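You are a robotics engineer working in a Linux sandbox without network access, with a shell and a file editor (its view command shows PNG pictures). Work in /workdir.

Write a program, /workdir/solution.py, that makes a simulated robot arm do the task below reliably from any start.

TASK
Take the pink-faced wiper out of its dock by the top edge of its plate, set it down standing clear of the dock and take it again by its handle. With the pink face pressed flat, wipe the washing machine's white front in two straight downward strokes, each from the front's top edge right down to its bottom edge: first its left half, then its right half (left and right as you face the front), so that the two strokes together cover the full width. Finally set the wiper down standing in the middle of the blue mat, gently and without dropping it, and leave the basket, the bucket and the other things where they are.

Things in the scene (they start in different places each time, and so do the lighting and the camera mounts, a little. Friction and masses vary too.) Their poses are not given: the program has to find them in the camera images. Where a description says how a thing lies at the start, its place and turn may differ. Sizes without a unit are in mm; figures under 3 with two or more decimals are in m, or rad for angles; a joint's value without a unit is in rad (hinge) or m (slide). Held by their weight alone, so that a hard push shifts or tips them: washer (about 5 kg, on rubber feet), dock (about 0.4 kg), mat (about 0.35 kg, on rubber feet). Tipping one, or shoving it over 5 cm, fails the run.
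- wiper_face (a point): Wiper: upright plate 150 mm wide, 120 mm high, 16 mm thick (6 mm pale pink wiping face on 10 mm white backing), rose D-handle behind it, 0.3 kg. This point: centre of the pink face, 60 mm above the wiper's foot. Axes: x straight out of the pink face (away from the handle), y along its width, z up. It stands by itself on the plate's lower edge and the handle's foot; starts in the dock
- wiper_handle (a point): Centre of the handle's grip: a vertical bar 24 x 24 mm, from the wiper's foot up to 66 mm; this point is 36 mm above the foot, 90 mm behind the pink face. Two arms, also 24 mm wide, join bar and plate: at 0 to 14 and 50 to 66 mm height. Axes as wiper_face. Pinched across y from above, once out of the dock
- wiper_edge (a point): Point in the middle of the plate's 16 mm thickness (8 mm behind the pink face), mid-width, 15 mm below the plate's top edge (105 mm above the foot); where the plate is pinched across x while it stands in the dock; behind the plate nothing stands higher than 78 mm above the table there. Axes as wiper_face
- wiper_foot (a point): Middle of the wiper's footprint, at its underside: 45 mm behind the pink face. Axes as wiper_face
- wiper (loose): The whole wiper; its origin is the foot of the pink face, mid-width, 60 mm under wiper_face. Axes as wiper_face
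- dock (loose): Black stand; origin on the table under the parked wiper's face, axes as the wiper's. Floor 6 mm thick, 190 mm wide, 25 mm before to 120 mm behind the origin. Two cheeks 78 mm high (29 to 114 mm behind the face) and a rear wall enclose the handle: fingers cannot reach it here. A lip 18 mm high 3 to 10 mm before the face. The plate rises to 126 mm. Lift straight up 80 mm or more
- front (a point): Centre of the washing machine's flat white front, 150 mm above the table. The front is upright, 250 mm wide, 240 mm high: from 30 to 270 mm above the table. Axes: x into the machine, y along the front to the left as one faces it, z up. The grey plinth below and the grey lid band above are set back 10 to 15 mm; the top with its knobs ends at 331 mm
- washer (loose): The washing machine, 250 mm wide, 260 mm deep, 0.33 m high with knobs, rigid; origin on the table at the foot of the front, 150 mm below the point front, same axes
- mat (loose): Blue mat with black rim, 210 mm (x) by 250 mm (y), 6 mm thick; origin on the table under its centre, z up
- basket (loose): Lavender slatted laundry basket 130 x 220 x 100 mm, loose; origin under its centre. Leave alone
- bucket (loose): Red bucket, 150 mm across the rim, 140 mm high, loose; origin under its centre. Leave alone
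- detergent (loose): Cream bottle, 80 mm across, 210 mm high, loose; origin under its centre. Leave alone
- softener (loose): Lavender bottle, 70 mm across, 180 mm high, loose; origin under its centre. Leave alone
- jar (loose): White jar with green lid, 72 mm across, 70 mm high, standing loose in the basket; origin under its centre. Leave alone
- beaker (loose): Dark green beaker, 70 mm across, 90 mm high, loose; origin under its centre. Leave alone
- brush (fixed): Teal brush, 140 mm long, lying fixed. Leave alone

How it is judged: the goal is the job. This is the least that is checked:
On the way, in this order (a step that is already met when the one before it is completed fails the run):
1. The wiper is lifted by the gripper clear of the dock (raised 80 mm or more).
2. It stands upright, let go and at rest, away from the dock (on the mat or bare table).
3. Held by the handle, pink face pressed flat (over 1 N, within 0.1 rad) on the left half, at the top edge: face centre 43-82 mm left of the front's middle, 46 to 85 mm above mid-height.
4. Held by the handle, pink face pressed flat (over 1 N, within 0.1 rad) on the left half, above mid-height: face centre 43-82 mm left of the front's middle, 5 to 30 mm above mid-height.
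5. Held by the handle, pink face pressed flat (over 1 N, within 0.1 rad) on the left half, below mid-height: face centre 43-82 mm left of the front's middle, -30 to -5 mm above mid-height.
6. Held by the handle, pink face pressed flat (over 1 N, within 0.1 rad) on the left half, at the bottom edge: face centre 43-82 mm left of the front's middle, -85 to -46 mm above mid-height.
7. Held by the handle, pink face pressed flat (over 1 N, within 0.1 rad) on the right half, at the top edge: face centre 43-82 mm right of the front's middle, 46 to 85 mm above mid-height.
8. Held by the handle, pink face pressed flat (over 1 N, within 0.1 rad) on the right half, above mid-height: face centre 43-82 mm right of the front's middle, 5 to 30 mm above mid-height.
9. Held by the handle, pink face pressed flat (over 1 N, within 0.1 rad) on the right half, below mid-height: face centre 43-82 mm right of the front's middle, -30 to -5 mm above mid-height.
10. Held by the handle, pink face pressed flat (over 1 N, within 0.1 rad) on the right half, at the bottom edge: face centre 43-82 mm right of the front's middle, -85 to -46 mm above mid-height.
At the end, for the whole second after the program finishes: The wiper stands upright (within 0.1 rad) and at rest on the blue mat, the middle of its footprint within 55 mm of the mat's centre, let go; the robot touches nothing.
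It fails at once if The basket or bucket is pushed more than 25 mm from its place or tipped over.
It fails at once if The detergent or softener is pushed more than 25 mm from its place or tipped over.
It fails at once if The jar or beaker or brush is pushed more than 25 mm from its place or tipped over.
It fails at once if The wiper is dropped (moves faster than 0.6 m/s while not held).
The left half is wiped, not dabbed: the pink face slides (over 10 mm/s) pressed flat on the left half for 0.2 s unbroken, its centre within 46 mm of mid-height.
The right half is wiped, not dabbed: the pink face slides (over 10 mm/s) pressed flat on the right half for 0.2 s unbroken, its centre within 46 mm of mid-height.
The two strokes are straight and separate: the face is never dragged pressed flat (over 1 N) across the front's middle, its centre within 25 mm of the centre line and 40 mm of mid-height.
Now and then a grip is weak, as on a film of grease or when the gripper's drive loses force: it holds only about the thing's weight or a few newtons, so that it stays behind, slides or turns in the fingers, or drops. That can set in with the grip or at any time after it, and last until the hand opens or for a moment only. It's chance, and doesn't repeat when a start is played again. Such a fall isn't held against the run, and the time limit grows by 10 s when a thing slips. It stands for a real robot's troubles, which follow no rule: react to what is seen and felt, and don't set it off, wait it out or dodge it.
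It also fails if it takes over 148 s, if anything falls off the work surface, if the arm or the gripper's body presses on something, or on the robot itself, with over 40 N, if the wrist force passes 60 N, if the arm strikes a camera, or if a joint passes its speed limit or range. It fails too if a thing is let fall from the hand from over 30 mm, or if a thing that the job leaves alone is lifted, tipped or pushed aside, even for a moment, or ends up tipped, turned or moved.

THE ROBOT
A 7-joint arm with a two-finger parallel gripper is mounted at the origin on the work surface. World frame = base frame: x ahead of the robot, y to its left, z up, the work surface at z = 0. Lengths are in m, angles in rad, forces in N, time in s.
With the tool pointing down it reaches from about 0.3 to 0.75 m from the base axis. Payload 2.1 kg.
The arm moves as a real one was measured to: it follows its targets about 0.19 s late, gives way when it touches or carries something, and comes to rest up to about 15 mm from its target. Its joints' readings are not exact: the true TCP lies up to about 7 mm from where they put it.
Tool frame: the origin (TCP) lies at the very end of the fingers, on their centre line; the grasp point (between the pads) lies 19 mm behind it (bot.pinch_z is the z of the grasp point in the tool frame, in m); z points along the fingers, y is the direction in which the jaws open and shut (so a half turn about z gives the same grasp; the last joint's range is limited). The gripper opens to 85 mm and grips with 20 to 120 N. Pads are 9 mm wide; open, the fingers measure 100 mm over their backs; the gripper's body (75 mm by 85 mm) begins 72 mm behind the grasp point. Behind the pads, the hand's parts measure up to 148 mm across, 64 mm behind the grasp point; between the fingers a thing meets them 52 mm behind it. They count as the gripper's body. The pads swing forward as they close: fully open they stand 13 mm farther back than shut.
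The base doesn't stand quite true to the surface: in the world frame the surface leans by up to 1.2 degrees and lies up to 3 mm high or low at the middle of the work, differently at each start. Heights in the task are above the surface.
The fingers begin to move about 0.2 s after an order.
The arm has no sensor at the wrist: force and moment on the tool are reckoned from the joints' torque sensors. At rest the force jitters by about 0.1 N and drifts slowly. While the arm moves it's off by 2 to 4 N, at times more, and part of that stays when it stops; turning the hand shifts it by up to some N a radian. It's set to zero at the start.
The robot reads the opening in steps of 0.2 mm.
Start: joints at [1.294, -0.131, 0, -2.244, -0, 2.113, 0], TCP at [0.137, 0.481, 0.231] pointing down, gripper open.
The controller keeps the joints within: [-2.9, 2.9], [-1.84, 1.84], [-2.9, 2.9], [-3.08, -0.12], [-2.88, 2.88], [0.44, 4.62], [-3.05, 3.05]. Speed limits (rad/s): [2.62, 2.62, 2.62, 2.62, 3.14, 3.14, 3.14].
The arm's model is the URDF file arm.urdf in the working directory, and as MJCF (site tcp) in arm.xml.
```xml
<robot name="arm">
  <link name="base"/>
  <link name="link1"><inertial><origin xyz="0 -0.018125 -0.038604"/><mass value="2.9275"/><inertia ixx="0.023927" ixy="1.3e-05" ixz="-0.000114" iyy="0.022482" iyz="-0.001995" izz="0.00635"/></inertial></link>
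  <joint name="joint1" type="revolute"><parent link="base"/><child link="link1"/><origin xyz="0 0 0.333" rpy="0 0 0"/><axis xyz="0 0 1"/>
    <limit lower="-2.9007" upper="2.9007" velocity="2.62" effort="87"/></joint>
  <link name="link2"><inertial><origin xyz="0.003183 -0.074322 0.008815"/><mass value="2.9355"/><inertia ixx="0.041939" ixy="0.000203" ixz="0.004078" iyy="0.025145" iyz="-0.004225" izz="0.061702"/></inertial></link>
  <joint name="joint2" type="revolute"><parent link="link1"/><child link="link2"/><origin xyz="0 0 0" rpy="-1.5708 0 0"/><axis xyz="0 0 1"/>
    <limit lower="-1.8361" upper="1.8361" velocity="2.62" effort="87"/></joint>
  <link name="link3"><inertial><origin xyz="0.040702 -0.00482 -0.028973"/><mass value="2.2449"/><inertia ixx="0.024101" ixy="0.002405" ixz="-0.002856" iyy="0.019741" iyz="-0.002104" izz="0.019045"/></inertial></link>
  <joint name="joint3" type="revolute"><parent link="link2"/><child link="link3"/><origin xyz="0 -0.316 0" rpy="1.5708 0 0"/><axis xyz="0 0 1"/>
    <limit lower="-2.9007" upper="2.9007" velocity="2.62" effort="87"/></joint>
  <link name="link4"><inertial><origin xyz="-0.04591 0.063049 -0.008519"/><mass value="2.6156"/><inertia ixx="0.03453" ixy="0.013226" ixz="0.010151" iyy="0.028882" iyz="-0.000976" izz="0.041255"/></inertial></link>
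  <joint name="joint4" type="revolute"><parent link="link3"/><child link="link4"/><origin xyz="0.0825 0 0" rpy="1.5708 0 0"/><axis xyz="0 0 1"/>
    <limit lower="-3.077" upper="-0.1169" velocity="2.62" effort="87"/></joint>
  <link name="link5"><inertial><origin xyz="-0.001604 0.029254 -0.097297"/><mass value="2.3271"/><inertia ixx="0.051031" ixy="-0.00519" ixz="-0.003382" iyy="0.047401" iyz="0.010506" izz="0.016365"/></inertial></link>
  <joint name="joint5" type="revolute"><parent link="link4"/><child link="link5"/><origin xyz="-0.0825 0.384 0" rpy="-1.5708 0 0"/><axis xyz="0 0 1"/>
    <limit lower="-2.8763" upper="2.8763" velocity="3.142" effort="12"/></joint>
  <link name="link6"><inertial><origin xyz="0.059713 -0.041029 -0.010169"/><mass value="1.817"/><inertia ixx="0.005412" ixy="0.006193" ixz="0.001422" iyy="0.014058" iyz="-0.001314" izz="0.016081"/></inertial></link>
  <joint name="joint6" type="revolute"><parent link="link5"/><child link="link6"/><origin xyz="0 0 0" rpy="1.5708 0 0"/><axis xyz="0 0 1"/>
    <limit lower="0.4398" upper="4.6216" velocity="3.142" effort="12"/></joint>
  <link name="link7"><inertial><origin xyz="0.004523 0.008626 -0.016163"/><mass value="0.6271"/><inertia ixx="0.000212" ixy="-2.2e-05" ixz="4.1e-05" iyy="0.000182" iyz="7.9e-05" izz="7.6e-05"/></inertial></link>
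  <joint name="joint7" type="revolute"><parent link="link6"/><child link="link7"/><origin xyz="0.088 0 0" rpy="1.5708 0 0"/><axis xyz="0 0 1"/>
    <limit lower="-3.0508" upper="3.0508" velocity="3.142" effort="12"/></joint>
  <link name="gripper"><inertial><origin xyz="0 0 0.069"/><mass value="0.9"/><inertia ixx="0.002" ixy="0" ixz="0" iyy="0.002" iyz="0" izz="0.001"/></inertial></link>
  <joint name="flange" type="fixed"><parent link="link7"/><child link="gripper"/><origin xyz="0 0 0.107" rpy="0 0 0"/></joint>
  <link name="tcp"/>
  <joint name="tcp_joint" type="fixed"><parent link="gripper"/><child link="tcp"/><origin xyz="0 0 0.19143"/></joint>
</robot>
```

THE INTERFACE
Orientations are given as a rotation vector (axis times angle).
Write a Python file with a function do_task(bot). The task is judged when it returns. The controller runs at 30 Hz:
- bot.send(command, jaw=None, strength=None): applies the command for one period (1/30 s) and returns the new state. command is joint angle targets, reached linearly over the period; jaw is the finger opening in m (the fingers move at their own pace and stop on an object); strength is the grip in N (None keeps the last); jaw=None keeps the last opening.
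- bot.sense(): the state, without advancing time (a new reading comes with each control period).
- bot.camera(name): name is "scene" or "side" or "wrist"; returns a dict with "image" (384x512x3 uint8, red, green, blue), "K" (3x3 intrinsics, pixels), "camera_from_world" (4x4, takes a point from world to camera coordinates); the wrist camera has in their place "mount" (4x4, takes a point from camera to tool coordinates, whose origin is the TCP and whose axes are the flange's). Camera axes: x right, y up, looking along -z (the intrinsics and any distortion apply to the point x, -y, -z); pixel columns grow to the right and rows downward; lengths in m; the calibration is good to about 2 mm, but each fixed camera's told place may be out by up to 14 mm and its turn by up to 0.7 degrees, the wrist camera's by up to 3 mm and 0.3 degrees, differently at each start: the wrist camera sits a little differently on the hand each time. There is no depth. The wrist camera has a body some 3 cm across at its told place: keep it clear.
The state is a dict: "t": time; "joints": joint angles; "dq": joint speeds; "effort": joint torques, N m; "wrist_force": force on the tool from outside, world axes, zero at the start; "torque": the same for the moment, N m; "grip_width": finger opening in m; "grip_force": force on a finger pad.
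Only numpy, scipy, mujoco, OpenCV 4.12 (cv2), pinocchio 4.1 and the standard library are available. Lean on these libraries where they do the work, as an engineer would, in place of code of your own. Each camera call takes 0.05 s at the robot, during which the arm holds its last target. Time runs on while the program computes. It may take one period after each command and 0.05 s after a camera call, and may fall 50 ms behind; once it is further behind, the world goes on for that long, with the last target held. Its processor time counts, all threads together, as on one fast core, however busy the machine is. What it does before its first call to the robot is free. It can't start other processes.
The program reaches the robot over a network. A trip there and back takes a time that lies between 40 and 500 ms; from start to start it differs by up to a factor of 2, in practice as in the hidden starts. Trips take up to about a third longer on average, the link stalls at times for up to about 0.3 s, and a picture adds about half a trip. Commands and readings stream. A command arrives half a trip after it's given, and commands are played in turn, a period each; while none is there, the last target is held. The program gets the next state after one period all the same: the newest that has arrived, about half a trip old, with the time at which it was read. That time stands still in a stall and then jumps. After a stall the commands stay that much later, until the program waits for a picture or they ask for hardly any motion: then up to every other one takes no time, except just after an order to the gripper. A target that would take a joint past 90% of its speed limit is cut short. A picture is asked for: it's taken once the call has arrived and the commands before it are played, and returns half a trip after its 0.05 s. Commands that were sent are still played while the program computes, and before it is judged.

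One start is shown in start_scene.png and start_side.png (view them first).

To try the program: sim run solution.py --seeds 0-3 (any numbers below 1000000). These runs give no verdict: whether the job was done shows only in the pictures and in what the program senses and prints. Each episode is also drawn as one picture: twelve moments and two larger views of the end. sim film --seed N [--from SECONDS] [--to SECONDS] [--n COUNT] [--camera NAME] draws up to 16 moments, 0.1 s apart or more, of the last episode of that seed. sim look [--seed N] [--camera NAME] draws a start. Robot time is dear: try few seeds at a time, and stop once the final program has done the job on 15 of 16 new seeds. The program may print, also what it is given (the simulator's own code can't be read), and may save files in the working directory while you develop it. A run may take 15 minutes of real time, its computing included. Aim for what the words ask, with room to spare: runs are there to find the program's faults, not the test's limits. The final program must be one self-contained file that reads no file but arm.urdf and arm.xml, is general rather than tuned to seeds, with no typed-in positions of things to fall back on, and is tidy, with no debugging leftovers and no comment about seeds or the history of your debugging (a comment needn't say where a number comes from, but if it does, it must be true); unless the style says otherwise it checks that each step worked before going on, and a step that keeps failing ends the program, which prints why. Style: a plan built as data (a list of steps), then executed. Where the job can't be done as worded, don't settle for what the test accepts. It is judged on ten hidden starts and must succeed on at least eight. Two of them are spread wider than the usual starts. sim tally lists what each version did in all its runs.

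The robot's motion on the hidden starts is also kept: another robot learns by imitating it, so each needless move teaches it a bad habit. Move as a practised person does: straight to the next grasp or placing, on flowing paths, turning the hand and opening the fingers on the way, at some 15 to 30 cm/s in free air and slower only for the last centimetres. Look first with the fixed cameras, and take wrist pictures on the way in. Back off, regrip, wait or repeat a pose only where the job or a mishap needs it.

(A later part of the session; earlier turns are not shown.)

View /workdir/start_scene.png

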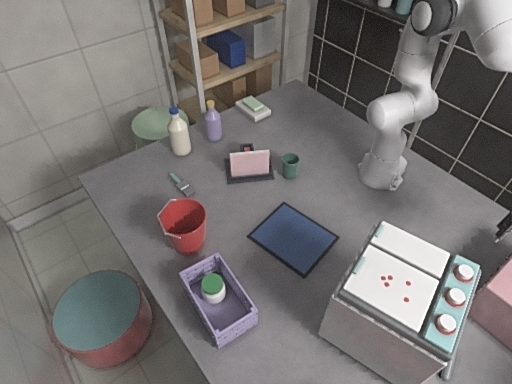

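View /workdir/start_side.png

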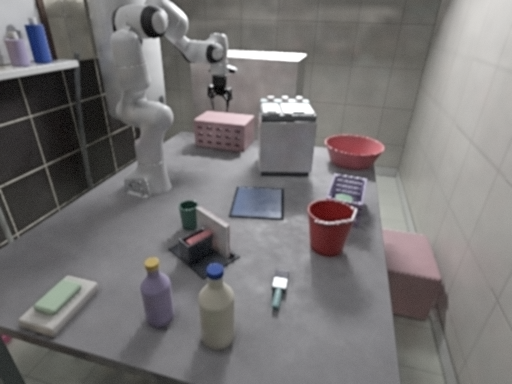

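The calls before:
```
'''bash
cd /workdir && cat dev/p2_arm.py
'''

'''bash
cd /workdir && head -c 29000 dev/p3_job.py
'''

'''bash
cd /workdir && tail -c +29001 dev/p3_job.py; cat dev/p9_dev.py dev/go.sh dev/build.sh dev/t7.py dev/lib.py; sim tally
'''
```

```text
# ---------------------------------------------------------------- arm

DT = 1 / 30
LIMITS = np.array([[-2.9, 2.9], [-1.84, 1.84], [-2.9, 2.9], [-3.08, -0.12], [-2.88, 2.88],
                   [0.44, 4.62], [-3.05, 3.05]])
# The arm's impedance (in the joints and at the flange) and friction, fitted to its motion.
JOINT_STIFFNESS = np.diag([40.8, 27.1, 51.9, 29.7, 33.9, 26.1, 7.1])
JOINT_DAMPING = np.diag([5.9, 7.2, 6.7, 6.7, 3.9, 2.1, 0.9])
FLANGE_STIFFNESS = np.repeat([400.0, 12.5], 3)
FLANGE_DAMPING = np.repeat([36.0, 1.8], 3)
FRICTION = np.array([0.74, 1.08, 0.61, 0.94, 0.84, 0.80, 0.27])
TORQUE_BIAS = np.array([0, 0.28, -0.06, 0.25, -0.08, 0.11, 0.015])
# What the joints' readings lack, fitted to wrist pictures.
READING_OFFSET = np.array([0.0015, 0.007, 0, 0.006, 0.022, -0.012, 0.002])

FAST, NEAR, SLOW = 0.27, 0.16, 0.06
TURN_RATE = 1.2
OPENING = 0.060
GRIP_STRENGTH = 100


class Kinematics:
    def __init__(self):
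        self.model = mujoco.MjModel.from_xml_path("arm.xml")
        self.data = mujoco.MjData(self.model)

    def forward(self, q):
        self.data.qpos[:] = q + READING_OFFSET
        mujoco.mj_kinematics(self.model, self.data)
        T = np.eye(4)
        T[:3, :3], T[:3, 3] = self.data.site_xmat[0].reshape(3, 3), self.data.site_xpos[0]
        return T

    def jacobian(self, point):
        """Jacobian of a world point on the hand, at the joints last given to forward."""
        mujoco.mj_comPos(self.model, self.data)
        J = np.zeros((6, 7))
        mujoco.mj_jac(self.model, self.data, J[:3], J[3:], point, self.model.nbody - 1)
        return J

    def link(self, name):
        """A link's pose at the joints last given to forward."""
        body, T = self.data.body(name), np.eye(4)
        T[:3, :3], T[:3, 3] = body.xmat.reshape(3, 3), body.xpos
        return T

    def inertia_times(self, ddq):
        torque = np.zeros(7)
        mujoco.mj_forward(self.model, self.data)
        mujoco.mj_mulM(self.model, self.data, torque, ddq)
        return torque

    def solve(self, T, q, rounds=2):
        """Joints near q that put the tool at T, with the elbow kept upright."""
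        for _ in range(rounds):
            now = self.forward(q)
            J = np.vstack([self.jacobian(now[:3, 3]), 0.1 * np.eye(7)[2]])
            miss = np.append(difference(T, now), -0.1 * q[2])
            step = np.linalg.solve(J.T @ J + 1e-5 * np.eye(7), J.T @ miss)
            q = np.clip(q + step / max(1, np.abs(step).max() / 0.4), *(LIMITS + [0.08, -0.08]).T)
        return q

    def reaches(self, T, q):
        return norm(difference(T, self.forward(q))) < 0.002

    def posture(self, T):
        """Joints that put the tool at T, or None."""
        turn = np.arctan2(T[1, 3], T[0, 3])
        q = self.solve(T, np.array([turn, 0.1, 0, -2.1, 0, 2.2, wrap(turn - heading(T))]), 12)
        return q if self.reaches(T, q) else None


KINEMATICS = Kinematics()


class Path:
    """Straight legs (pose, speed) from a start pose, blended into one smooth motion."""

    def __init__(self, start, legs, blend):
        poses = [start] + [T for T, _ in legs]
        self.start, self.blend = start, blend
        self.steps = np.array([difference(B, A) for A, B in zip(poses, poses[1:])])
        self.spans = np.maximum(norm(self.steps[:, :3]) / [speed for _, speed in legs],
                                norm(self.steps[:, 3:]) / TURN_RATE) + 1e-6
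        self.knots = np.append(0, np.cumsum(self.spans))
        self.duration = self.knots[-1] + blend

    def __call__(self, t):
        w = self.blend
        u = np.clip(t - self.knots, 0, w)
        ramp = (u * u / (2 * w) + w / (4 * np.pi ** 2) * (np.cos(2 * np.pi * u / w) - 1)
                + np.maximum(t - self.knots - w, 0))
        T = self.start
        for step in self.steps * (-np.diff(ramp) / self.spans)[:, None]:
            T = nudged(T, step[:3], step[3:])
        return T


class Arm:
    """Streams joint targets that make the compliant arm follow a reference tool pose.

    loads maps names to (world force, tool point) pairs for the hand to exert. watch is
    called with every new reading; a Failure that it raises brakes the motion."""

    def __init__(self, bot, watch):
        self.bot, self.watch, self.kin = bot, watch, KINEMATICS
        self.state = bot.sense()
        self.q, self.dq = np.array(self.state["joints"]), np.zeros(7)
        self.goal = self.kin.forward(self.q)
        self.sliding, self.load_torque = np.zeros(7), np.zeros(7)
        self.loads = {}
        self.jaw = OPENING
        self.forces = deque([np.zeros(3)], maxlen=4)

    @property
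    def tool(self):
        return self.kin.forward(self.state["joints"])

    @property
    def speed(self):
        return norm(self.kin.jacobian(self.tool[:3, 3])[:3] @ self.state["dq"])

    @property
    def force(self):
        return np.mean(self.forces, 0)

    def picture(self, name):
        if name != "wrist":
            return View(self.bot.camera(name))
        self.hold(0.1)
        shot = self.bot.camera(name)
        self.state = self.bot.sense()
        self.forces.extend([self.state["wrist_force"]] * self.forces.maxlen)
        if self.speed > 0.01:
            self.hold(0.5, lambda: self.speed < 0.005)
        return View(shot, self.tool)

    def tick(self, T):
        q = self.kin.solve(T, self.q)
        dq = (q - self.q) / DT
        self.kin.forward(q)
        J = self.kin.jacobian(self.kin.link("gripper")[:3, 3])
        load = sum(self.kin.jacobian(apply(T, point))[:3].T @ force
                   for force, point in self.loads.values())
        self.load_torque += 0.25 * (load - self.load_torque)
        self.sliding = np.clip(self.sliding + np.clip((q - self.q) / 0.0012, -0.4, 0.4), -1, 1)
        torque = (JOINT_DAMPING @ dq + J.T @ (FLANGE_DAMPING * (J @ dq))
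                  + self.kin.inertia_times(np.clip((dq - self.dq) / DT, -6, 6))
                  + FRICTION * self.sliding + self.load_torque - TORQUE_BIAS)
        stiffness = JOINT_STIFFNESS + J.T @ (FLANGE_STIFFNESS[:, None] * J)
        target = np.clip(q + np.linalg.solve(stiffness, torque), *(LIMITS + [0.04, -0.04]).T)
        self.goal, self.q, self.dq = T, q, dq
        self.state = self.bot.send(target, self.jaw, GRIP_STRENGTH)
        self.forces.append(self.state["wrist_force"])

    def hold(self, seconds, until=None):
        """Stay put; return True as soon as until() holds."""
        for _ in range(round(seconds / DT)):
            self.tick(self.goal)
            self.watch()
            if until and until():
                return True
        return False

    def move(self, legs, blend=0.5, until=None, at_end=None):
        """Follow the legs; brake and return True as soon as until() holds.

        at_end is called a gripper's reaction time before the arm arrives."""
        path = Path(self.goal, legs, blend)
        t = 0.0
        try:
            while t < path.duration:
                t += DT
                if at_end and t > path.duration - 0.25:
                    at_end()
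                self.tick(path(t))
                self.watch()
                if until and until():
                    return True
            return False
        finally:
            for rate in (0.9, 0.75, 0.55, 0.35, 0.2, 0.07):
                if t < path.duration:
                    t += rate * DT
                    self.tick(path(t))

    def relax(self):
        """Stop pushing: drop contact loads and bring the reference to where the hand is."""
        self.loads.pop("contact", None)
        self.move([(self.tool, 0.1)], blend=0.2)
```

```text
# ---------------------------------------------------------------- grips, clearance, routes

Grip = namedtuple("Grip", "tool width")  # the tool's pose in the wiper's frame; jaw width
DOWN = pose(rotvec=np.pi * X) @ pose(PINCH * Z)
HALF_TURN = pose(rotvec=np.pi * Z)


def handle_grip(lean, height):
    """Across the handle's bar, the hand leaning back from the plate."""
    return Grip(pose([-0.090, 0, height], -lean * Y) @ HALF_TURN @ DOWN, 0.024)


def plate_grip(y, height, lean):
    """Across the plate's thickness, the hand leaning towards the wiper's +y side."""
    return Grip(pose([-0.008, y, height], -lean * X) @ pose(rotvec=-np.pi / 2 * Z) @ DOWN, 0.016)


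def either_way(grips):
    return [Grip(grip.tool @ turn, grip.width) for grip in grips for turn in (np.eye(4), HALF_TURN)]


EDGE_GRIPS = either_way([plate_grip(0, 0.105, 0)])
# Leaning back keeps the wrist and its camera off the washer at the foot of a stroke.
HANDLE_GRIP = handle_grip(0.38, 0.045)
RESCUE_GRIPS = EDGE_GRIPS + either_way(
    [handle_grip(lean, 0.036) for lean in (0.38, 0.65, 0.85, 1.05, 1.3, 1.57, 1.9, 2.2, 2.55)]
    + [plate_grip(s * 0.056, height, s * lean) for s in (-1, 1)
       for height, lean in ((0.101, 0.75), (0.101, 1.0), (0.080, 1.57))])

LOOK_DISTANCE = 0.09
# Spheres (x, y, z, radius) that cover the forearm's links.
LINK_SPHERES = {"link6": np.array([(88, 30, 0, 55), (88, -20, 0, 52), (0, 0, 10, 58)]) / 1000,
                "link5": np.array([(0, 75, 0, 60), (0, 75, -90, 48), (0, 45, -150, 55),
                                   (0, 0, -225, 63)]) / 1000,
                "link4": np.array([(0, 0, 0, 85), (-82, 95, 0, 68)]) / 1000}
WIPER_POINTS = np.vstack([WIPER.corners[:24], WIPER.edge[::6]])


def hand_spheres(opening):
    """Spheres that cover the hand and its camera; the first four are the fingertips."""
    w, back = 500 * opening, 13 * (opening / 0.085) ** 2.5
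    finger = [(w + 5, -9, 8), (w + 8, -30, 10), (w + 10, -52, 13), (w + 19, -74, 15),
              (w / 2 + 35, -95, 16), (52, -116, 19)]
    return np.array([(0, s * y, z - back, r) for y, z, r in finger for s in (-1, 1)]
                    + [(0, 0, -125, 44), (0, 0, -168, 48), (-69, 17, -172, 26),
                       (0, 0, -225, 55), (50, 50, -215, 36)]) / 1000


OPEN_HAND, SHUT_HAND = hand_spheres(OPENING), hand_spheres(HANDLE_GRIP.width)


def placed_spheres(T, spheres):
    return np.column_stack([apply(T, spheres[:, :3]), spheres[:, 3]])


def forearm_spheres(q):
    KINEMATICS.forward(q)
    return np.vstack([placed_spheres(KINEMATICS.link(name), spheres)
                      for name, spheres in LINK_SPHERES.items()])


def wiper_spheres(T):
    return np.column_stack([apply(T, WIPER_POINTS), np.zeros(len(WIPER_POINTS))])


class Room:
    """Clearances, reach and routes among the things as they are known now."""

    def __init__(self, world, wiper=None):
        self.table = world.table()
        self.solids = {WASHER_BULK: world[WASHER], DOCK: world[DOCK],
                       **{body: world[body] for body in world.clutter}}
        if wiper is not None:
            self.solids[WIPER] = wiper

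    def gaps(self, spheres, own_base=False):
        """For each set of spheres, its gaps to the table, the washer and the other solids."""
        spheres = np.array(spheres)
        points = spheres[..., :3].reshape(-1, 3)
        solids = {**self.solids, SHOULDER: np.eye(4)} if own_base else self.solids
        gaps = [apply(inverse(self.table), points)[:, 2]]
        gaps += [body.distance(apply(inverse(T), points)) for body, T in solids.items()]
        return (np.reshape(gaps, (len(gaps), *spheres.shape[:2])) - spheres[..., 3]).min(2).T

    def cost(self, tool):
        """How awkward it is to go in to a tool pose along the fingers; inf if impossible."""
        if tool[2, 2] > -0.42:
            return np.inf
        poses = [tool, tool @ pose(-LOOK_DISTANCE * Z)]
        hand = np.array([placed_spheres(T, OPEN_HAND) for T in poses])
        gap = self.gaps(hand[:, 4:], True).min()
        if gap < 0.008 or self.gaps(hand[:, :4]).min() < 0.002:
            return np.inf
        postures = [KINEMATICS.posture(T) for T in poses]
        if any(q is None for q in postures):
            return np.inf
        gap = min(gap, self.gaps([forearm_spheres(q) for q in postures]).min())
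        if gap < 0.008:
            return np.inf
        return tilt(tool) ** 2 + 40 * max(0.035 - gap, 0) + 0.03 * postures[0][6] ** 2

    def route(self, arm, goal, in_hand=None, leave=None, arrive=None):
        """Legs and blend of the shortest clear arc from the arm's reference to the goal.

        leave is a straight first leg, arrive the start of a slow straight last one."""
        A, B = leave[0] if leave else arm.goal, goal if arrive is None else arrive
        qa, qb = KINEMATICS.solve(A, arm.q, 8), KINEMATICS.posture(B)
        if qb is None:
            raise Failure("a pose is out of reach")
        blend = 0.55 if leave else 0.8
        spheres = OPEN_HAND if in_hand is None else np.vstack([SHUT_HAND, wiper_spheres(in_hand)])

        def via(share, lift):
            T = KINEMATICS.forward(qa + share * (qb - qa))
            T[:3, 3] = A[:3, 3] + share * (B[:3, 3] - A[:3, 3]) + lift * Z
            least = min(0.35, norm(A[:2, 3]), norm(B[:2, 3]))
            T[:2, 3] *= max(1, least / norm(T[:2, 3]))
            return T

        def length(poses):
            return norm(np.diff([T[:3, 3] for T in [A, *poses]], axis=0)).sum()

        arcs = [[via(0.33, 0), via(0.67, 0), B]]
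        arcs += [[via(a, lift), via(b, lift), B] for lift in np.arange(0.02, 0.33, 0.025)
                 for a, b in ((0.33, 0.67), (0.2, 0.5), (0.08, 0.5), (0.5, 0.92), (0, 1))]
        ends = self.gaps([placed_spheres(T, spheres) for T in (A, B)], True)
        for care, arc in itertools.product((1, 0.4), sorted(arcs, key=length)):
            legs = [(T, FAST) for T in arc]
            path = Path(A, legs, blend)
            poses = np.array([path(t) for t in np.arange(0, path.duration, 0.1)])
            # Where an end of the route lies close to a thing, the route may do so too.
            needed = np.clip(0.8 * ends.max(0), 0.015, 0.04)
            for end, T in zip(ends, (A, B)):
                away = norm(poses[:, :3, 3] - T[:3, 3])[:, None]
                needed = np.minimum(needed, 0.8 * end + 0.12 * away)
            needed = np.minimum(care * needed, 1.3 * needed) - 0.002
            gaps = self.gaps([placed_spheres(T, spheres) for T in poses], True)
            if (gaps >= needed).all() and self.arm_follows(poses, qa, care * 0.025):
                last = [] if arrive is None else [(goal, 0.1)]
                return ([leave] if leave else []) + legs + last, blend
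        raise Failure("there is no clear way for the hand")

    def arm_follows(self, poses, q, margin):
        """Whether the arm can pass through poses 0.1 s apart without haste or contact."""
        forearm = []
        for T in poses:
            before, q = q, KINEMATICS.solve(T, q, 3)
            if not KINEMATICS.reaches(T, q) or np.abs(q - before).max() > 0.19:
                return False
            forearm.append(forearm_spheres(q))
        gaps = self.gaps(forearm).min(1)
        return gaps.min() >= min(margin, gaps[0] - 0.004, gaps[-1] - 0.004)


# ---------------------------------------------------------------- the job

WEIGHT = 2.9
PRESS, DRAG = 9.0, 3.0
DOCK_LIFT, HOVER = 0.125, 0.035
LEFT, RIGHT = 1, -1
# A stroke's offset from the front's middle and the face centre's last height. All of these
# take the plate past the front's side and bottom edges; the later ones spare a near neighbour.
STROKES = [(0.0625, 0.079), (0.059, 0.081), (0.056, 0.083)]
STROKE_TOP = 0.221
STANDOFF = 0.017


class Job:
    """The skills that the plan's steps call, and what is known and achieved so far."""

    def __init__(self, bot):
        self.arm = Arm(bot, self.watch)
        self.done = set()
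        self.world = None
        self.wiper = None  # its pose when let go, or where it was last held
        self.untouched = True
        self.grip = self.in_hand = None
        self.place = None  # where it is to be set down
        self.leave = None  # a straight leg with which the next motion must begin
        self.unloaded = np.zeros(3)  # the force reading before a contact
        self.stroke = None  # (milestone, readings) of a stroke still to be confirmed

    # ------------------------------------------------------------ senses

    def watch(self):
        """Notice a lost or failing grip, and record the face during a stroke."""
        if self.grip is None:
            return
        state = self.arm.state
        self.wiper = self.arm.tool @ self.in_hand
        if state["grip_width"] < 0.007:
            self.forget_grip()
            raise Failure("the wiper slipped out of the fingers")
        if self.stroke:
            self.stroke[1].append(self.face_reading())

    def face_reading(self):
        """The face's centre in the washer's frame, and the force with which it presses."""
        washer = self.world[WASHER]
        return np.append(apply(inverse(washer) @ self.wiper, FACE),
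                         (self.unloaded - self.arm.force) @ washer[:3, 0])

    def wrist_picture(self):
        view = self.arm.picture("wrist")
        return view, {hand_outline(self.arm.state["grip_width"]): view.tool}

    def look_at_grip(self):
        """Measure how the wiper sits in the hand; return whether it has moved there."""
        view, hand = self.wrist_picture()
        self.watch()
        quality, seen = wiper_in_hand(view, self.in_hand, hand)
        if quality < 0.45:
            raise Failure("the wiper cannot be made out in the hand")
        pinch = inverse(self.in_hand) @ pose(-PINCH * Z)
        slip = difference(seen @ pinch, self.in_hand @ pinch)
        self.hold_as(seen)
        self.world.look(view, {**hand, WIPER: self.wiper})
        self.unloaded = self.arm.force
        return norm(slip[:3]) > 0.007 or abs(slip[4]) > 0.05

    def look_at_wiper(self):
        """Measure the free wiper's pose from close by."""
        view, hand = self.wrist_picture()
        if self.untouched:
            self.world.look(view, hand, docked=True)
            self.wiper = self.world[DOCK] @ DOCK_SEAT
        quality, seen = refine_wiper(view, view.pose, self.wiper, NEAR_MOVES,
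                                     {**self.world.bodies(), **hand})
        if quality < 0.55:
            raise Failure("the wiper is not where it should be")
        self.wiper = seen
        if not self.untouched:
            self.world.look(view, {**hand, WIPER: seen})

    def confirm_stroke(self):
        """A stroke counts if the face bore on the front, in line, from top to bottom."""
        milestone, readings = self.stroke
        self.stroke = None
        _, y, z, force = np.transpose(readings)
        end = np.argmax(z < 0.090) + 1
        if z[0] < 0.210 or end == 1:
            raise Failure("the stroke fell short of an edge")
        if force[:end].min() < 1.5 or np.abs(np.abs(y[:end]) - 0.0625).max() > 0.0125:
            raise Failure("the face did not stay pressed and in line")
        self.done.add(milestone)

    def stands(self):
        return (inverse(self.world.table()) @ self.wiper)[2, 2] > np.cos(0.1)

    def at_dock(self):
        return DOCK.distance(apply(inverse(self.world[DOCK]) @ self.wiper, WIPER_POINTS)).min() < 0.012

    # ------------------------------------------------------------ hand and motion

    def hold_as(self, in_hand):
        self.in_hand = in_hand
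        self.wiper = self.arm.tool @ in_hand
        self.arm.loads["weight"] = (WEIGHT * Z, apply(in_hand, WIPER_MIDDLE))

    def forget_grip(self):
        self.grip = self.in_hand = self.stroke = None
        self.arm.loads.clear()

    def go(self, goal, arrive=None):
        room = Room(self.world, None if self.grip else self.wiper)
        legs, blend = room.route(self.arm, goal, self.in_hand, self.leave, arrive)
        self.leave = None
        self.arm.move(legs, blend)

    def close(self):
        self.arm.jaw = 0.0

    def let_go(self):
        """Open the hand; the next motion begins by drawing the fingers back."""
        depth = 0.05 if self.grip and self.grip.width < HANDLE_GRIP.width else 0.065
        self.forget_grip()
        self.arm.jaw = OPENING
        self.arm.relax()
        self.arm.hold(0.1)
        self.leave = (self.arm.goal @ pose(-depth * Z), NEAR)

    def places(self, rest, turns, offsets):
        """Poses on the mat as (cost, pose); the middle and the washer's heading are best."""
        mat, room = self.world[MAT], Room(self.world)
        facing = mat @ pose(MAT_TOP * Z, (heading(self.world[WASHER]) - heading(mat)) * Z)
        poses = [(0.4 * abs(turn) + 12 * norm(offset), facing @ pose(offset, turn * Z) @ rest)
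                 for offset in offsets for turn in turns]
        gaps = room.gaps([wiper_spheres(T) for _, T in poses])[:, 1:].min(1)
        return [option for option, gap in zip(poses, gaps) if gap > 0.012]

    # ------------------------------------------------------------ skills

    def survey(self):
        self.world = World({name: self.arm.picture(name) for name in ("scene", "side")})
        self.wiper = self.world[DOCK] @ DOCK_SEAT
        self.done.add("surveyed")

    def take(self, grips):
        """Go in to the easiest of the grips, looking on the way, and close the hand."""
        arm, room = self.arm, Room(self.world)
        grip = min(grips, key=lambda g: (room.cost(self.wiper @ g.tool),
                                         norm(difference(self.wiper @ g.tool, arm.goal)[3:])))
        self.go(self.wiper @ grip.tool @ pose(-LOOK_DISTANCE * Z))
        self.look_at_wiper()
        goal = self.wiper @ grip.tool
        self.untouched = False
        self.leave = (goal @ pose(-LOOK_DISTANCE * Z), NEAR)
        arm.move([(goal @ pose(-0.012 * Z), NEAR), (goal, SLOW)], 0.45, at_end=self.close)
        firm = arm.hold(1.6, lambda: arm.state["grip_force"] > 0.4 * GRIP_STRENGTH)
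        if not firm or abs(arm.state["grip_width"] - grip.width) > 0.006:
            raise Failure("the fingers have no firm hold")
        self.grip = grip
        self.hold_as(inverse(grip.tool))
        lift = DOCK_LIFT if "undocked" not in self.done or self.at_dock() else 0.03
        self.leave = (nudged(goal, lift * Z), 0.2)

    def carry_to_mat(self, final):
        """Bring the wiper over a standing place where the hand has room at its handle."""
        room, best = Room(self.world), (np.inf, None)
        step = 0.012 if final else 0.035
        options = self.places(STANDING, spread(0.9, 0.3), [0 * X, step * X, -step * X, step * Y, -step * Y])
        for cost, T in sorted(options, key=lambda option: option[0]):
            if cost < best[0]:
                cost += room.cost(T @ inverse(self.in_hand))
                cost += 0 if final else room.cost(T @ HANDLE_GRIP.tool)
                best = min(best, (cost, T), key=lambda option: option[0])
        if best[1] is None:
            raise Failure("the hand has no room on the mat")
        self.carry_to(best[1])

    def carry_to(self, place):
        """Hover over a place and check the grip there."""
        self.go(nudged(place, HOVER * Z) @ inverse(self.in_hand))
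        on_mat = inverse(self.world[MAT]) @ place
        slipped = self.look_at_grip()
        self.place = self.world[MAT] @ on_mat
        if slipped and self.stroke or norm(difference(self.wiper, self.place)[3:]) > 0.4:
            raise Failure("the wiper moved in the fingers")
        if self.stroke:
            self.confirm_stroke()

    def set_down(self):
        """Lower the wiper until its weight is felt to rest, and let go."""
        arm = self.arm
        goal = self.place @ inverse(self.in_hand)

        def rests():
            relief, height = (arm.force - self.unloaded)[2], arm.tool[2, 3] - goal[2, 3]
            return arm.speed < 0.005 and relief > (3.5 if height < 0.007 else 8)

        legs = [(nudged(goal, 0.006 * Z), 0.1), (nudged(goal, -0.005 * Z), 0.025),
                (nudged(goal, -0.025 * Z), 0.008)]
        if not arm.move(legs, 0.4, until=rests):
            raise Failure("the wiper did not come to rest")
        self.let_go()

    def stand_clear(self):
        self.set_down()
        self.done.add("undocked")

    def on_front(self, offset, height, gap=0.0):
        """Tool pose that holds the face flat before the front."""
        return self.world[WASHER] @ pose([-gap, offset, height] - FACE) @ inverse(self.in_hand)

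    def stroke_on(self, side):
        """Offset and last height of the fullest stroke that keeps clear of the other things."""
        spheres = np.vstack([SHUT_HAND, wiper_spheres(self.in_hand)])
        gaps = Room(self.world).gaps([placed_spheres(self.on_front(side * offset, bottom), spheres)
                                      for offset, bottom in STROKES])[:, 2:].min(1)
        offset, bottom = STROKES[np.argmax(np.minimum(gaps, 0.015))]
        return side * offset, bottom

    def line_up(self, side):
        """Bring the face before the top of a half, and check the grip there."""
        offset, _ = self.stroke_on(side)
        self.go(self.on_front(offset, STROKE_TOP, STANDOFF),
                self.on_front(offset, STROKE_TOP - 0.008, STANDOFF + 0.016))
        if self.look_at_grip():
            raise Failure("the wiper moved in the fingers")
        if self.stroke:
            self.confirm_stroke()

    def wipe(self, side, milestone):
        """Press the face on the front and slide it straight down."""
        arm, washer = self.arm, self.world[WASHER]
        into, up, face = washer[:3, 0], washer[:3, 2], apply(self.in_hand, FACE)
        offset, height = self.stroke_on(side)
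        arm.move([(self.on_front(offset, STROKE_TOP), SLOW)], 0.35)
        arm.loads["contact"] = (PRESS * into, face)
        if not arm.hold(1.5, lambda: self.face_reading()[3] > 0.5 * PRESS and arm.speed < 0.01):
            raise Failure("the face is not felt to bear on the front")
        depth = self.face_reading()[0]
        if abs(depth) > 0.012:
            raise Failure("the face bears where the front is not")
        self.stroke = (milestone, [self.face_reading()])
        arm.loads["contact"] = (PRESS * into - DRAG * up, face)
        bottom = self.on_front(offset, height, -depth)
        if arm.move([(bottom, 0.1)], until=lambda: self.face_reading()[0] > depth + 0.01):
            raise Failure("the wiper gave way in the fingers")
        arm.hold(0.1)
        del arm.loads["contact"]
        self.leave = (nudged(bottom, -0.03 * into + 0.012 * up), NEAR)

    def withdraw(self):
        """Draw the hand back and see that the wiper stands in the middle of the mat."""
        self.leave = None
        self.arm.move([(self.arm.goal @ pose(-LOOK_DISTANCE * Z), NEAR)])
        self.look_at_wiper()
        if not self.parked():
            raise Failure("the wiper does not stand in the middle of the mat")

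    def parked(self):
        foot = apply(inverse(self.world[MAT]) @ self.wiper, FOOT)
        return self.stands() and norm(foot[:2]) < 0.03

    # ------------------------------------------------------------ recovery

    def free_hand(self):
        """Put down a wiper that sits badly in the hand, the way it now leans, and open."""
        self.stroke = None
        self.world.doubt()
        if self.grip is None:
            if self.arm.jaw < OPENING:
                self.let_go()
            return
        self.arm.relax()
        self.leave = None
        self.look_at_grip()
        rest = max(RESTS, key=lambda T: T[2, :3] @ self.wiper[2, :3])
        self.move_to_one_of(self.places_below(rest) + self.onward_places(self.in_hand, [rest]))

    def places_below(self, rest):
        """The standing pose straight under the hand, if it can be taken from there again."""
        if rest is not STANDING:
            return []
        room, table = Room(self.world), self.world.table()
        pinch = apply(inverse(self.in_hand), -PINCH * Z)
        spot = apply(inverse(table) @ self.wiper, pinch) * [1, 1, 0]
        T = table @ pose(spot, heading(self.wiper) * Z) @ pose(-pinch * [1, 1, 0])
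        washer = self.world[WASHER]
        overlap = apply(inverse(washer) @ T, WIPER_POINTS)[:, 0].max() + 0.003
        T = nudged(T, -np.clip(overlap, 0, 0.04) * washer[:3, 0])
        if MAT.distance(apply(inverse(self.world[MAT]) @ T, WIPER_POINTS)).min() < 0.002:
            T = nudged(T, MAT_TOP * Z)
        gaps = room.gaps([wiper_spheres(T)])[0]
        usable = room.cost(T @ inverse(self.in_hand)) + room.cost(T @ HANDLE_GRIP.tool) < np.inf
        return [T] if usable and gaps[1] > 0 and gaps[2:].min() > 0.015 else []

    def regrasp_table(self):
        """Places on the mat and the cost from each to a standing wiper with a free handle."""
        room = Room(self.world)
        offsets = [0 * X, -0.04 * X, 0.04 * Y, -0.04 * Y]
        options = [(rest, *option) for rest in RESTS[:4]
                   for option in self.places(rest, np.arange(-6, 6) * np.pi / 6, offsets)]
        grasp = np.array([[room.cost(T @ grip.tool) for grip in RESCUE_GRIPS] for *_, T in options])
        togo = np.array([cost + room.cost(T @ HANDLE_GRIP.tool) if rest is STANDING else np.inf
                         for rest, cost, T in options])
        for _ in range(3):
            onward = (grasp + togo[:, None]).min(0)
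            togo = np.minimum(togo, 3 + (grasp + onward).min(1))
        return [(rest, T, cost) for (rest, _, T), cost in zip(options, togo)], onward

    def onward_places(self, in_hand, rests, table=None):
        """Places for a wiper held like this, the most useful first."""
        room = Room(self.world)
        options = [(min(togo, 50) + room.cost(T @ inverse(in_hand))
                    + 0.15 * norm(difference(T, self.wiper)[3:]), T)
                   for rest, T, togo in table or self.regrasp_table()[0]
                   if any(rest is r for r in rests)]
        return [T for cost, T in sorted(options, key=lambda option: option[0])[:8] if cost < np.inf]

    def move_to_one_of(self, places):
        """Set the wiper down at the first of the places to which there is a way."""
        room = Room(self.world)
        for T in places:
            try:
                room.route(self.arm, nudged(T, HOVER * Z) @ inverse(self.in_hand), self.in_hand,
                           self.leave)
            except Failure:
                continue
            self.carry_to(T)
            self.set_down()
            return
        raise Failure("there is no place to put the wiper down")

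    def overlook(self):
        """Take the hand, pointing down, to where its camera sees around the wiper."""
        room, middle = Room(self.world), apply(self.wiper, WIPER_MIDDLE) * [1, 1, 0]
        back, turn = -self.world[WASHER][:3, 0], heading(self.arm.goal)
        poses = [pose(middle + height * Z + gap * back, turn * Z) @ pose(0.04 * X) @ DOWN
                 for height in (0.27, 0.33) for gap in (0, 0.04, 0.08, 0.12)]
        self.go(min(poses, key=lambda T: room.cost(T) + norm(T[:3, 3] - middle)))

    def find(self):
        """Look for the wiper from above, asking the fixed cameras if it is not there."""
        self.untouched = False
        self.wiper = nudged(self.wiper, -apply(self.wiper, WIPER.corners)[:, 2].min() * Z)
        self.overlook()
        view, hand = self.wrist_picture()
        quality, seen = search_wiper([(view, view.pose)], {**self.world.bodies(), **hand})
        if quality < 0.6:
            views = {name: self.arm.picture(name) for name in ("scene", "side")}
            quality, seen = search_wiper(self.world.cameras(views), self.world.bodies())
            if quality > 0.3:
                self.wiper = seen
            raise Failure("the wiper is not to be seen under the hand")
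        self.wiper = seen
        self.world.look(view, {**hand, WIPER: seen})
        if self.at_dock():
            self.done.discard("undocked")
        if {"left wiped", "right wiped"} <= self.done and self.parked():
            self.done.add("parked")

    def graspable(self):
        """Whether the plan can go on with the wiper as it is."""
        room = Room(self.world)
        if "undocked" in self.done:
            return self.stands() and room.cost(self.wiper @ HANDLE_GRIP.tool) < np.inf
        return self.wiper[2, 2] > 0.85 and (self.at_dock() or min(
            room.cost(self.wiper @ grip.tool) for grip in EDGE_GRIPS) < np.inf)

    def stand_up(self):
        """Turn a fallen wiper over, one regrasp at a time, until the plan can take it."""
        for _ in range(4):
            if "parked" in self.done or self.graspable():
                return
            room, (table, onward) = Room(self.world), self.regrasp_table()
            costs = onward + [room.cost(self.wiper @ grip.tool) for grip in RESCUE_GRIPS]
            grip = next((RESCUE_GRIPS[k] for k in np.argsort(costs)
                         if costs[k] < np.inf and self.can_get_to(RESCUE_GRIPS[k])), None)
            if grip is None:
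                raise Failure("the wiper lies where the hand cannot take it")
            self.take([grip])
            self.move_to_one_of(self.onward_places(self.in_hand, RESTS, table))
            self.done.add("undocked")
        raise Failure("the wiper will not stand")

    def can_get_to(self, grip):
        try:
            Room(self.world, self.wiper).route(
                self.arm, self.wiper @ grip.tool @ pose(-LOOK_DISTANCE * Z), leave=self.leave)
        except Failure:
            return False
        return True


# ---------------------------------------------------------------- the plan

# A step is skipped once its milestone is done. After a failure the recovery steps run,
# and then the plan again.
Step = namedtuple("Step", "name milestone skill arguments", defaults=[()])

PLAN = [
    Step("look over the table", "surveyed", Job.survey),
    Step("take the wiper by its top edge", "undocked", Job.take, (EDGE_GRIPS,)),
    Step("lift it out and over the mat", "undocked", Job.carry_to_mat, (False,)),
    Step("stand it clear of the dock", "undocked", Job.stand_clear),
    Step("take it by its handle", "parked", Job.take, ([HANDLE_GRIP],)),
    Step("line up with the left half", "left wiped", Job.line_up, (LEFT,)),
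    Step("wipe the left half", "left wiped", Job.wipe, (LEFT, "left wiped")),
    Step("line up with the right half", "right wiped", Job.line_up, (RIGHT,)),
    Step("wipe the right half", "right wiped", Job.wipe, (RIGHT, "right wiped")),
    Step("carry it over the mat", "parked", Job.carry_to_mat, (True,)),
    Step("stand it on the mat", "parked", Job.set_down),
    Step("draw back and check", "parked", Job.withdraw),
]
RECOVERY = [
    Step("free the hand", None, Job.free_hand),
    Step("find the wiper", None, Job.find),
    Step("stand the wiper up", None, Job.stand_up),
]
TRIES = 4


def do_task(bot):
    job, steps, failures = Job(bot), deque(PLAN), Counter()
    while steps:
        step = steps.popleft()
        if step.milestone in job.done:
            continue
        try:
            step.skill(job, *step.arguments)
        except Failure as why:
            print(f"{job.arm.state['t']:.1f} s: could not {step.name}: {why}")
            failures[step.name] += 1
            if failures[step.name] == TRIES:
                print(f"Stopped after {TRIES} tries.")
                return
            steps = deque((RECOVERY if "surveyed" in job.done else []) + PLAN)
    print("Done: both halves are wiped and the wiper stands on the mat.")
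```

```text


# ---- development recorder (not part of the solution)
import pickle as _pk, traceback as _tb
np.set_printoptions(precision=4, suppress=True, linewidth=200)
_do = do_task
_LOG = dict(ticks=[], pics=[], notes=[]); _NOW = dict(t=0, step=None, t0=0, job=None)
def _say(*a): print('%.1f' % _NOW['job'].arm.state['t'], *a)
_tick = Arm.tick
def _rec_tick(self, T):
    _tick(self, T); _LOG['ticks'][-1].update(goal=T, q=self.q, step=_NOW['step'])
Arm.tick = _rec_tick
def _wrap(step):
    def f(job, *a):
        _NOW.update(job=job, step=step.name, n=0); _NOW[step.name] = _NOW.get(step.name, 0) + 1
        if step in _REC0: _say('>', step.name)
        step.skill(job, *a)
        if step.name == 'look over the table': _say('washer', job.world.x[3:6], 'mat', job.world.x[6:9], 'dock', job.world.x[9:12], 'clutter', len(job.world.clutter))
        if step.name == 'draw back and check': _say('final', difference(inverse(job.world[MAT]) @ job.wiper @ pose(FOOT), np.eye(4))[:3], 'tilt %.3f' % tilt(inverse(job.world[MAT]) @ job.wiper))
    return step._replace(skill=f)
_REC0 = RECOVERY
PLAN = [_wrap(s) for s in PLAN]; RECOVERY = [_wrap(s) for s in RECOVERY]
def _spy(name, show):
    g = globals()[name]
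    def f(*a):
        r = g(*a); show(a, r); _LOG['notes'].append((name, len(_LOG['pics']) - 1, r)); return r
    globals()[name] = f
_spy('wiper_in_hand', lambda a, r: _say('  in hand q=%.2f' % r[0], difference(r[1] @ inverse(a[1]) @ pose(-PINCH * Z), pose(-PINCH * Z))))
_spy('refine_wiper', lambda a, r: a[3] is NEAR_MOVES and _say('  wiper q=%.2f' % r[0], difference(r[1], a[2])))
_spy('search_wiper', lambda a, r: _say('  search q=%.2f' % r[0], r[1] is not None and (r[1][:3, 3], 'up', r[1][2, :3])))
_conf = Job.confirm_stroke
def _conf2(self):
    r = np.array(self.stroke[1]); k = np.argmin(r[:, 2] + .002 * (r[:, 3] < 3)); e = np.argmax(r[:, 2] < .09); m = r[:e + 1]
    _say('  stroke x %.1f..%.1f y %.1f..%.1f z %.1f..%.1f F %.1f..%.1f' % (m[0, 0] * 1e3, m[-1, 0] * 1e3, m[:, 1].min() * 1e3, m[:, 1].max() * 1e3, r[0, 2] * 1e3, r[k, 2] * 1e3, m[:, 3].min(), m[:, 3].max())); _conf(self)
Job.confirm_stroke = _conf2
_lg = Job.let_go
def _lg2(self):
    if self.grip and self.place is not None: _say('  down', difference(self.wiper, self.place), self.arm.force - self.unloaded)
    _lg(self)
Job.let_go = _lg2
FAULTS = []
class _Bot:
    def __init__(s, b): s.b = b; s.pinch_z = b.pinch_z; s.active = None; s.fake = None
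    def fix(s, st):
        if s.fake and st['grip_width'] > .01 and st['t'] < s.fake[1]: st = dict(st, grip_force=100.)
        return st
    def sense(s): return s.fix(s.b.sense())
    def send(s, q, jaw=None, strength=None):
        _NOW['n'] = _NOW.get('n', 0) + 1
        for f in FAULTS:
            if f[0] == _NOW['step'] and _NOW[f[0]] == f[1] and _NOW['n'] == f[2]: s.active = [f[3], f[4]]; s.fake = (1, 1e9); _say('FAULT', f)
        j = jaw
        if s.active:
            s.active[1] -= 1
            if jaw > 0 or s.active[1] < 0: s.active = None; s.fake = (1, s.b.sense()['t'] + .8)
            else:
                j = s.active[0]
                if s.b.sense()['grip_force'] < .05 and s.active[1] > 500 and s.active[1] < 960: s.active[1] = 0
        st = s.b.send(q, j, strength); _LOG['ticks'].append(dict(cmd=np.array(q), jaw=j, s=st)); return s.fix(st)
    def camera(s, n):
        c = s.b.camera(n); _LOG['pics'].append((n, c, s.b.sense(), len(_LOG['ticks']))); return c
def do_task(bot):
    try: _do(_Bot(bot))
    except Exception: print(_tb.format_exc())
    finally: _pk.dump(_LOG, open('/workdir/data/last.pkl', 'wb'))
cd /workdir; sh dev/build.sh
for s in "$@"; do sim run ${PROG:-dev/run.py} --seeds $s; n=$(ls data | grep -c "^r${s}_"); mv data/last.pkl data/r${s}_$n.pkl; done
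cd /workdir; cat dev/p0_head.py dev/p1_vision.py dev/p2_arm.py dev/p3_job.py > solution.py; cat solution.py dev/p9_dev.py > dev/run.py
from lib import *
ims=[]
for n in ('r9_1','r5_0'):
    L=load(n)
    for name,i,r in L['notes']:
        if name=='wiper_in_hand' and i in (5,6):
            v=view(L['pics'][i]); hand={hand_outline(.022):v.tool}
            ims.append(draw(v,seen_from(v.pose,{**hand,WIPER:v.tool@r[1]}),2,(0,0,512,290),24))
grid(ims,2)
import os; os.environ['OPENBLAS_NUM_THREADS']='1'
import sys; sys.path.insert(0,'dev'); sys.path.insert(0,'.')
import pickle,time
from solution import *
import solution as S
np.set_printoptions(precision=4,suppress=True,linewidth=190)
KIN=Kinematics()
def load(n): return pickle.load(open(f'data/{n}.pkl','rb'))
def view(p): return View(p[1],KIN.forward(p[2]['joints']) if p[0]=='wrist' else None)
def draw(view,placed,f=2,box=(0,0,512,384),r=14):
    im=cv2.resize(view.rgb.astype(np.uint8)[...,::-1],None,fx=f,fy=f,interpolation=cv2.INTER_CUBIC)
    for b,T in placed.items():
        e=Edges(view,b,placed,2)
        if not len(e.points): continue
        o,fo=e.nearest()
        for u,ok in zip(e.pixels,fo&(abs(o)<.9)): cv2.circle(im,tuple(int(v*16) for v in (u+.5)*f-.5),r,(0,255,0) if ok else (0,0,255),-1,cv2.LINE_AA,4)
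    return im[box[1]*f:box[3]*f,box[0]*f:box[2]*f]
def grid(ims,n,path='pics/z.png'):
    ims=ims+[ims[0]*0]*(-len(ims)%n); cv2.imwrite(path,np.vstack([np.hstack(ims[i:i+n]) for i in range(0,len(ims),n)]))
version 1, dev/cap.py: 2 runs, on seeds 0-1; peak wrist force 0 N, highest fall 0 mm, largest shift of a thing to be left alone 0 mm
version 2, dev/cap.py: 10 runs, on seeds 2-11; peak wrist force 0 N, highest fall 0 mm, largest shift of a thing to be left alone 0 mm
version 3, dev/ex1.py: 1 runs, on seeds 3; peak wrist force 1 N, highest fall 0 mm, largest shift of a thing to be left alone 0 mm
version 4, dev/run.py: 1 runs, on seeds 3; peak wrist force 12 N, highest fall 0 mm, largest shift of a thing to be left alone 0 mm
version 5, dev/run.py: 5 runs, on seeds 0,2,4,6,9; peak wrist force 17 N, highest fall 1 mm, largest shift of a thing to be left alone 3 mm
version 6, dev/run.py: 3 runs, on seeds 1,5,9; peak wrist force 11 N, highest fall 0 mm, largest shift of a thing to be left alone 0 mm
The program as it stands hasn't run.
```

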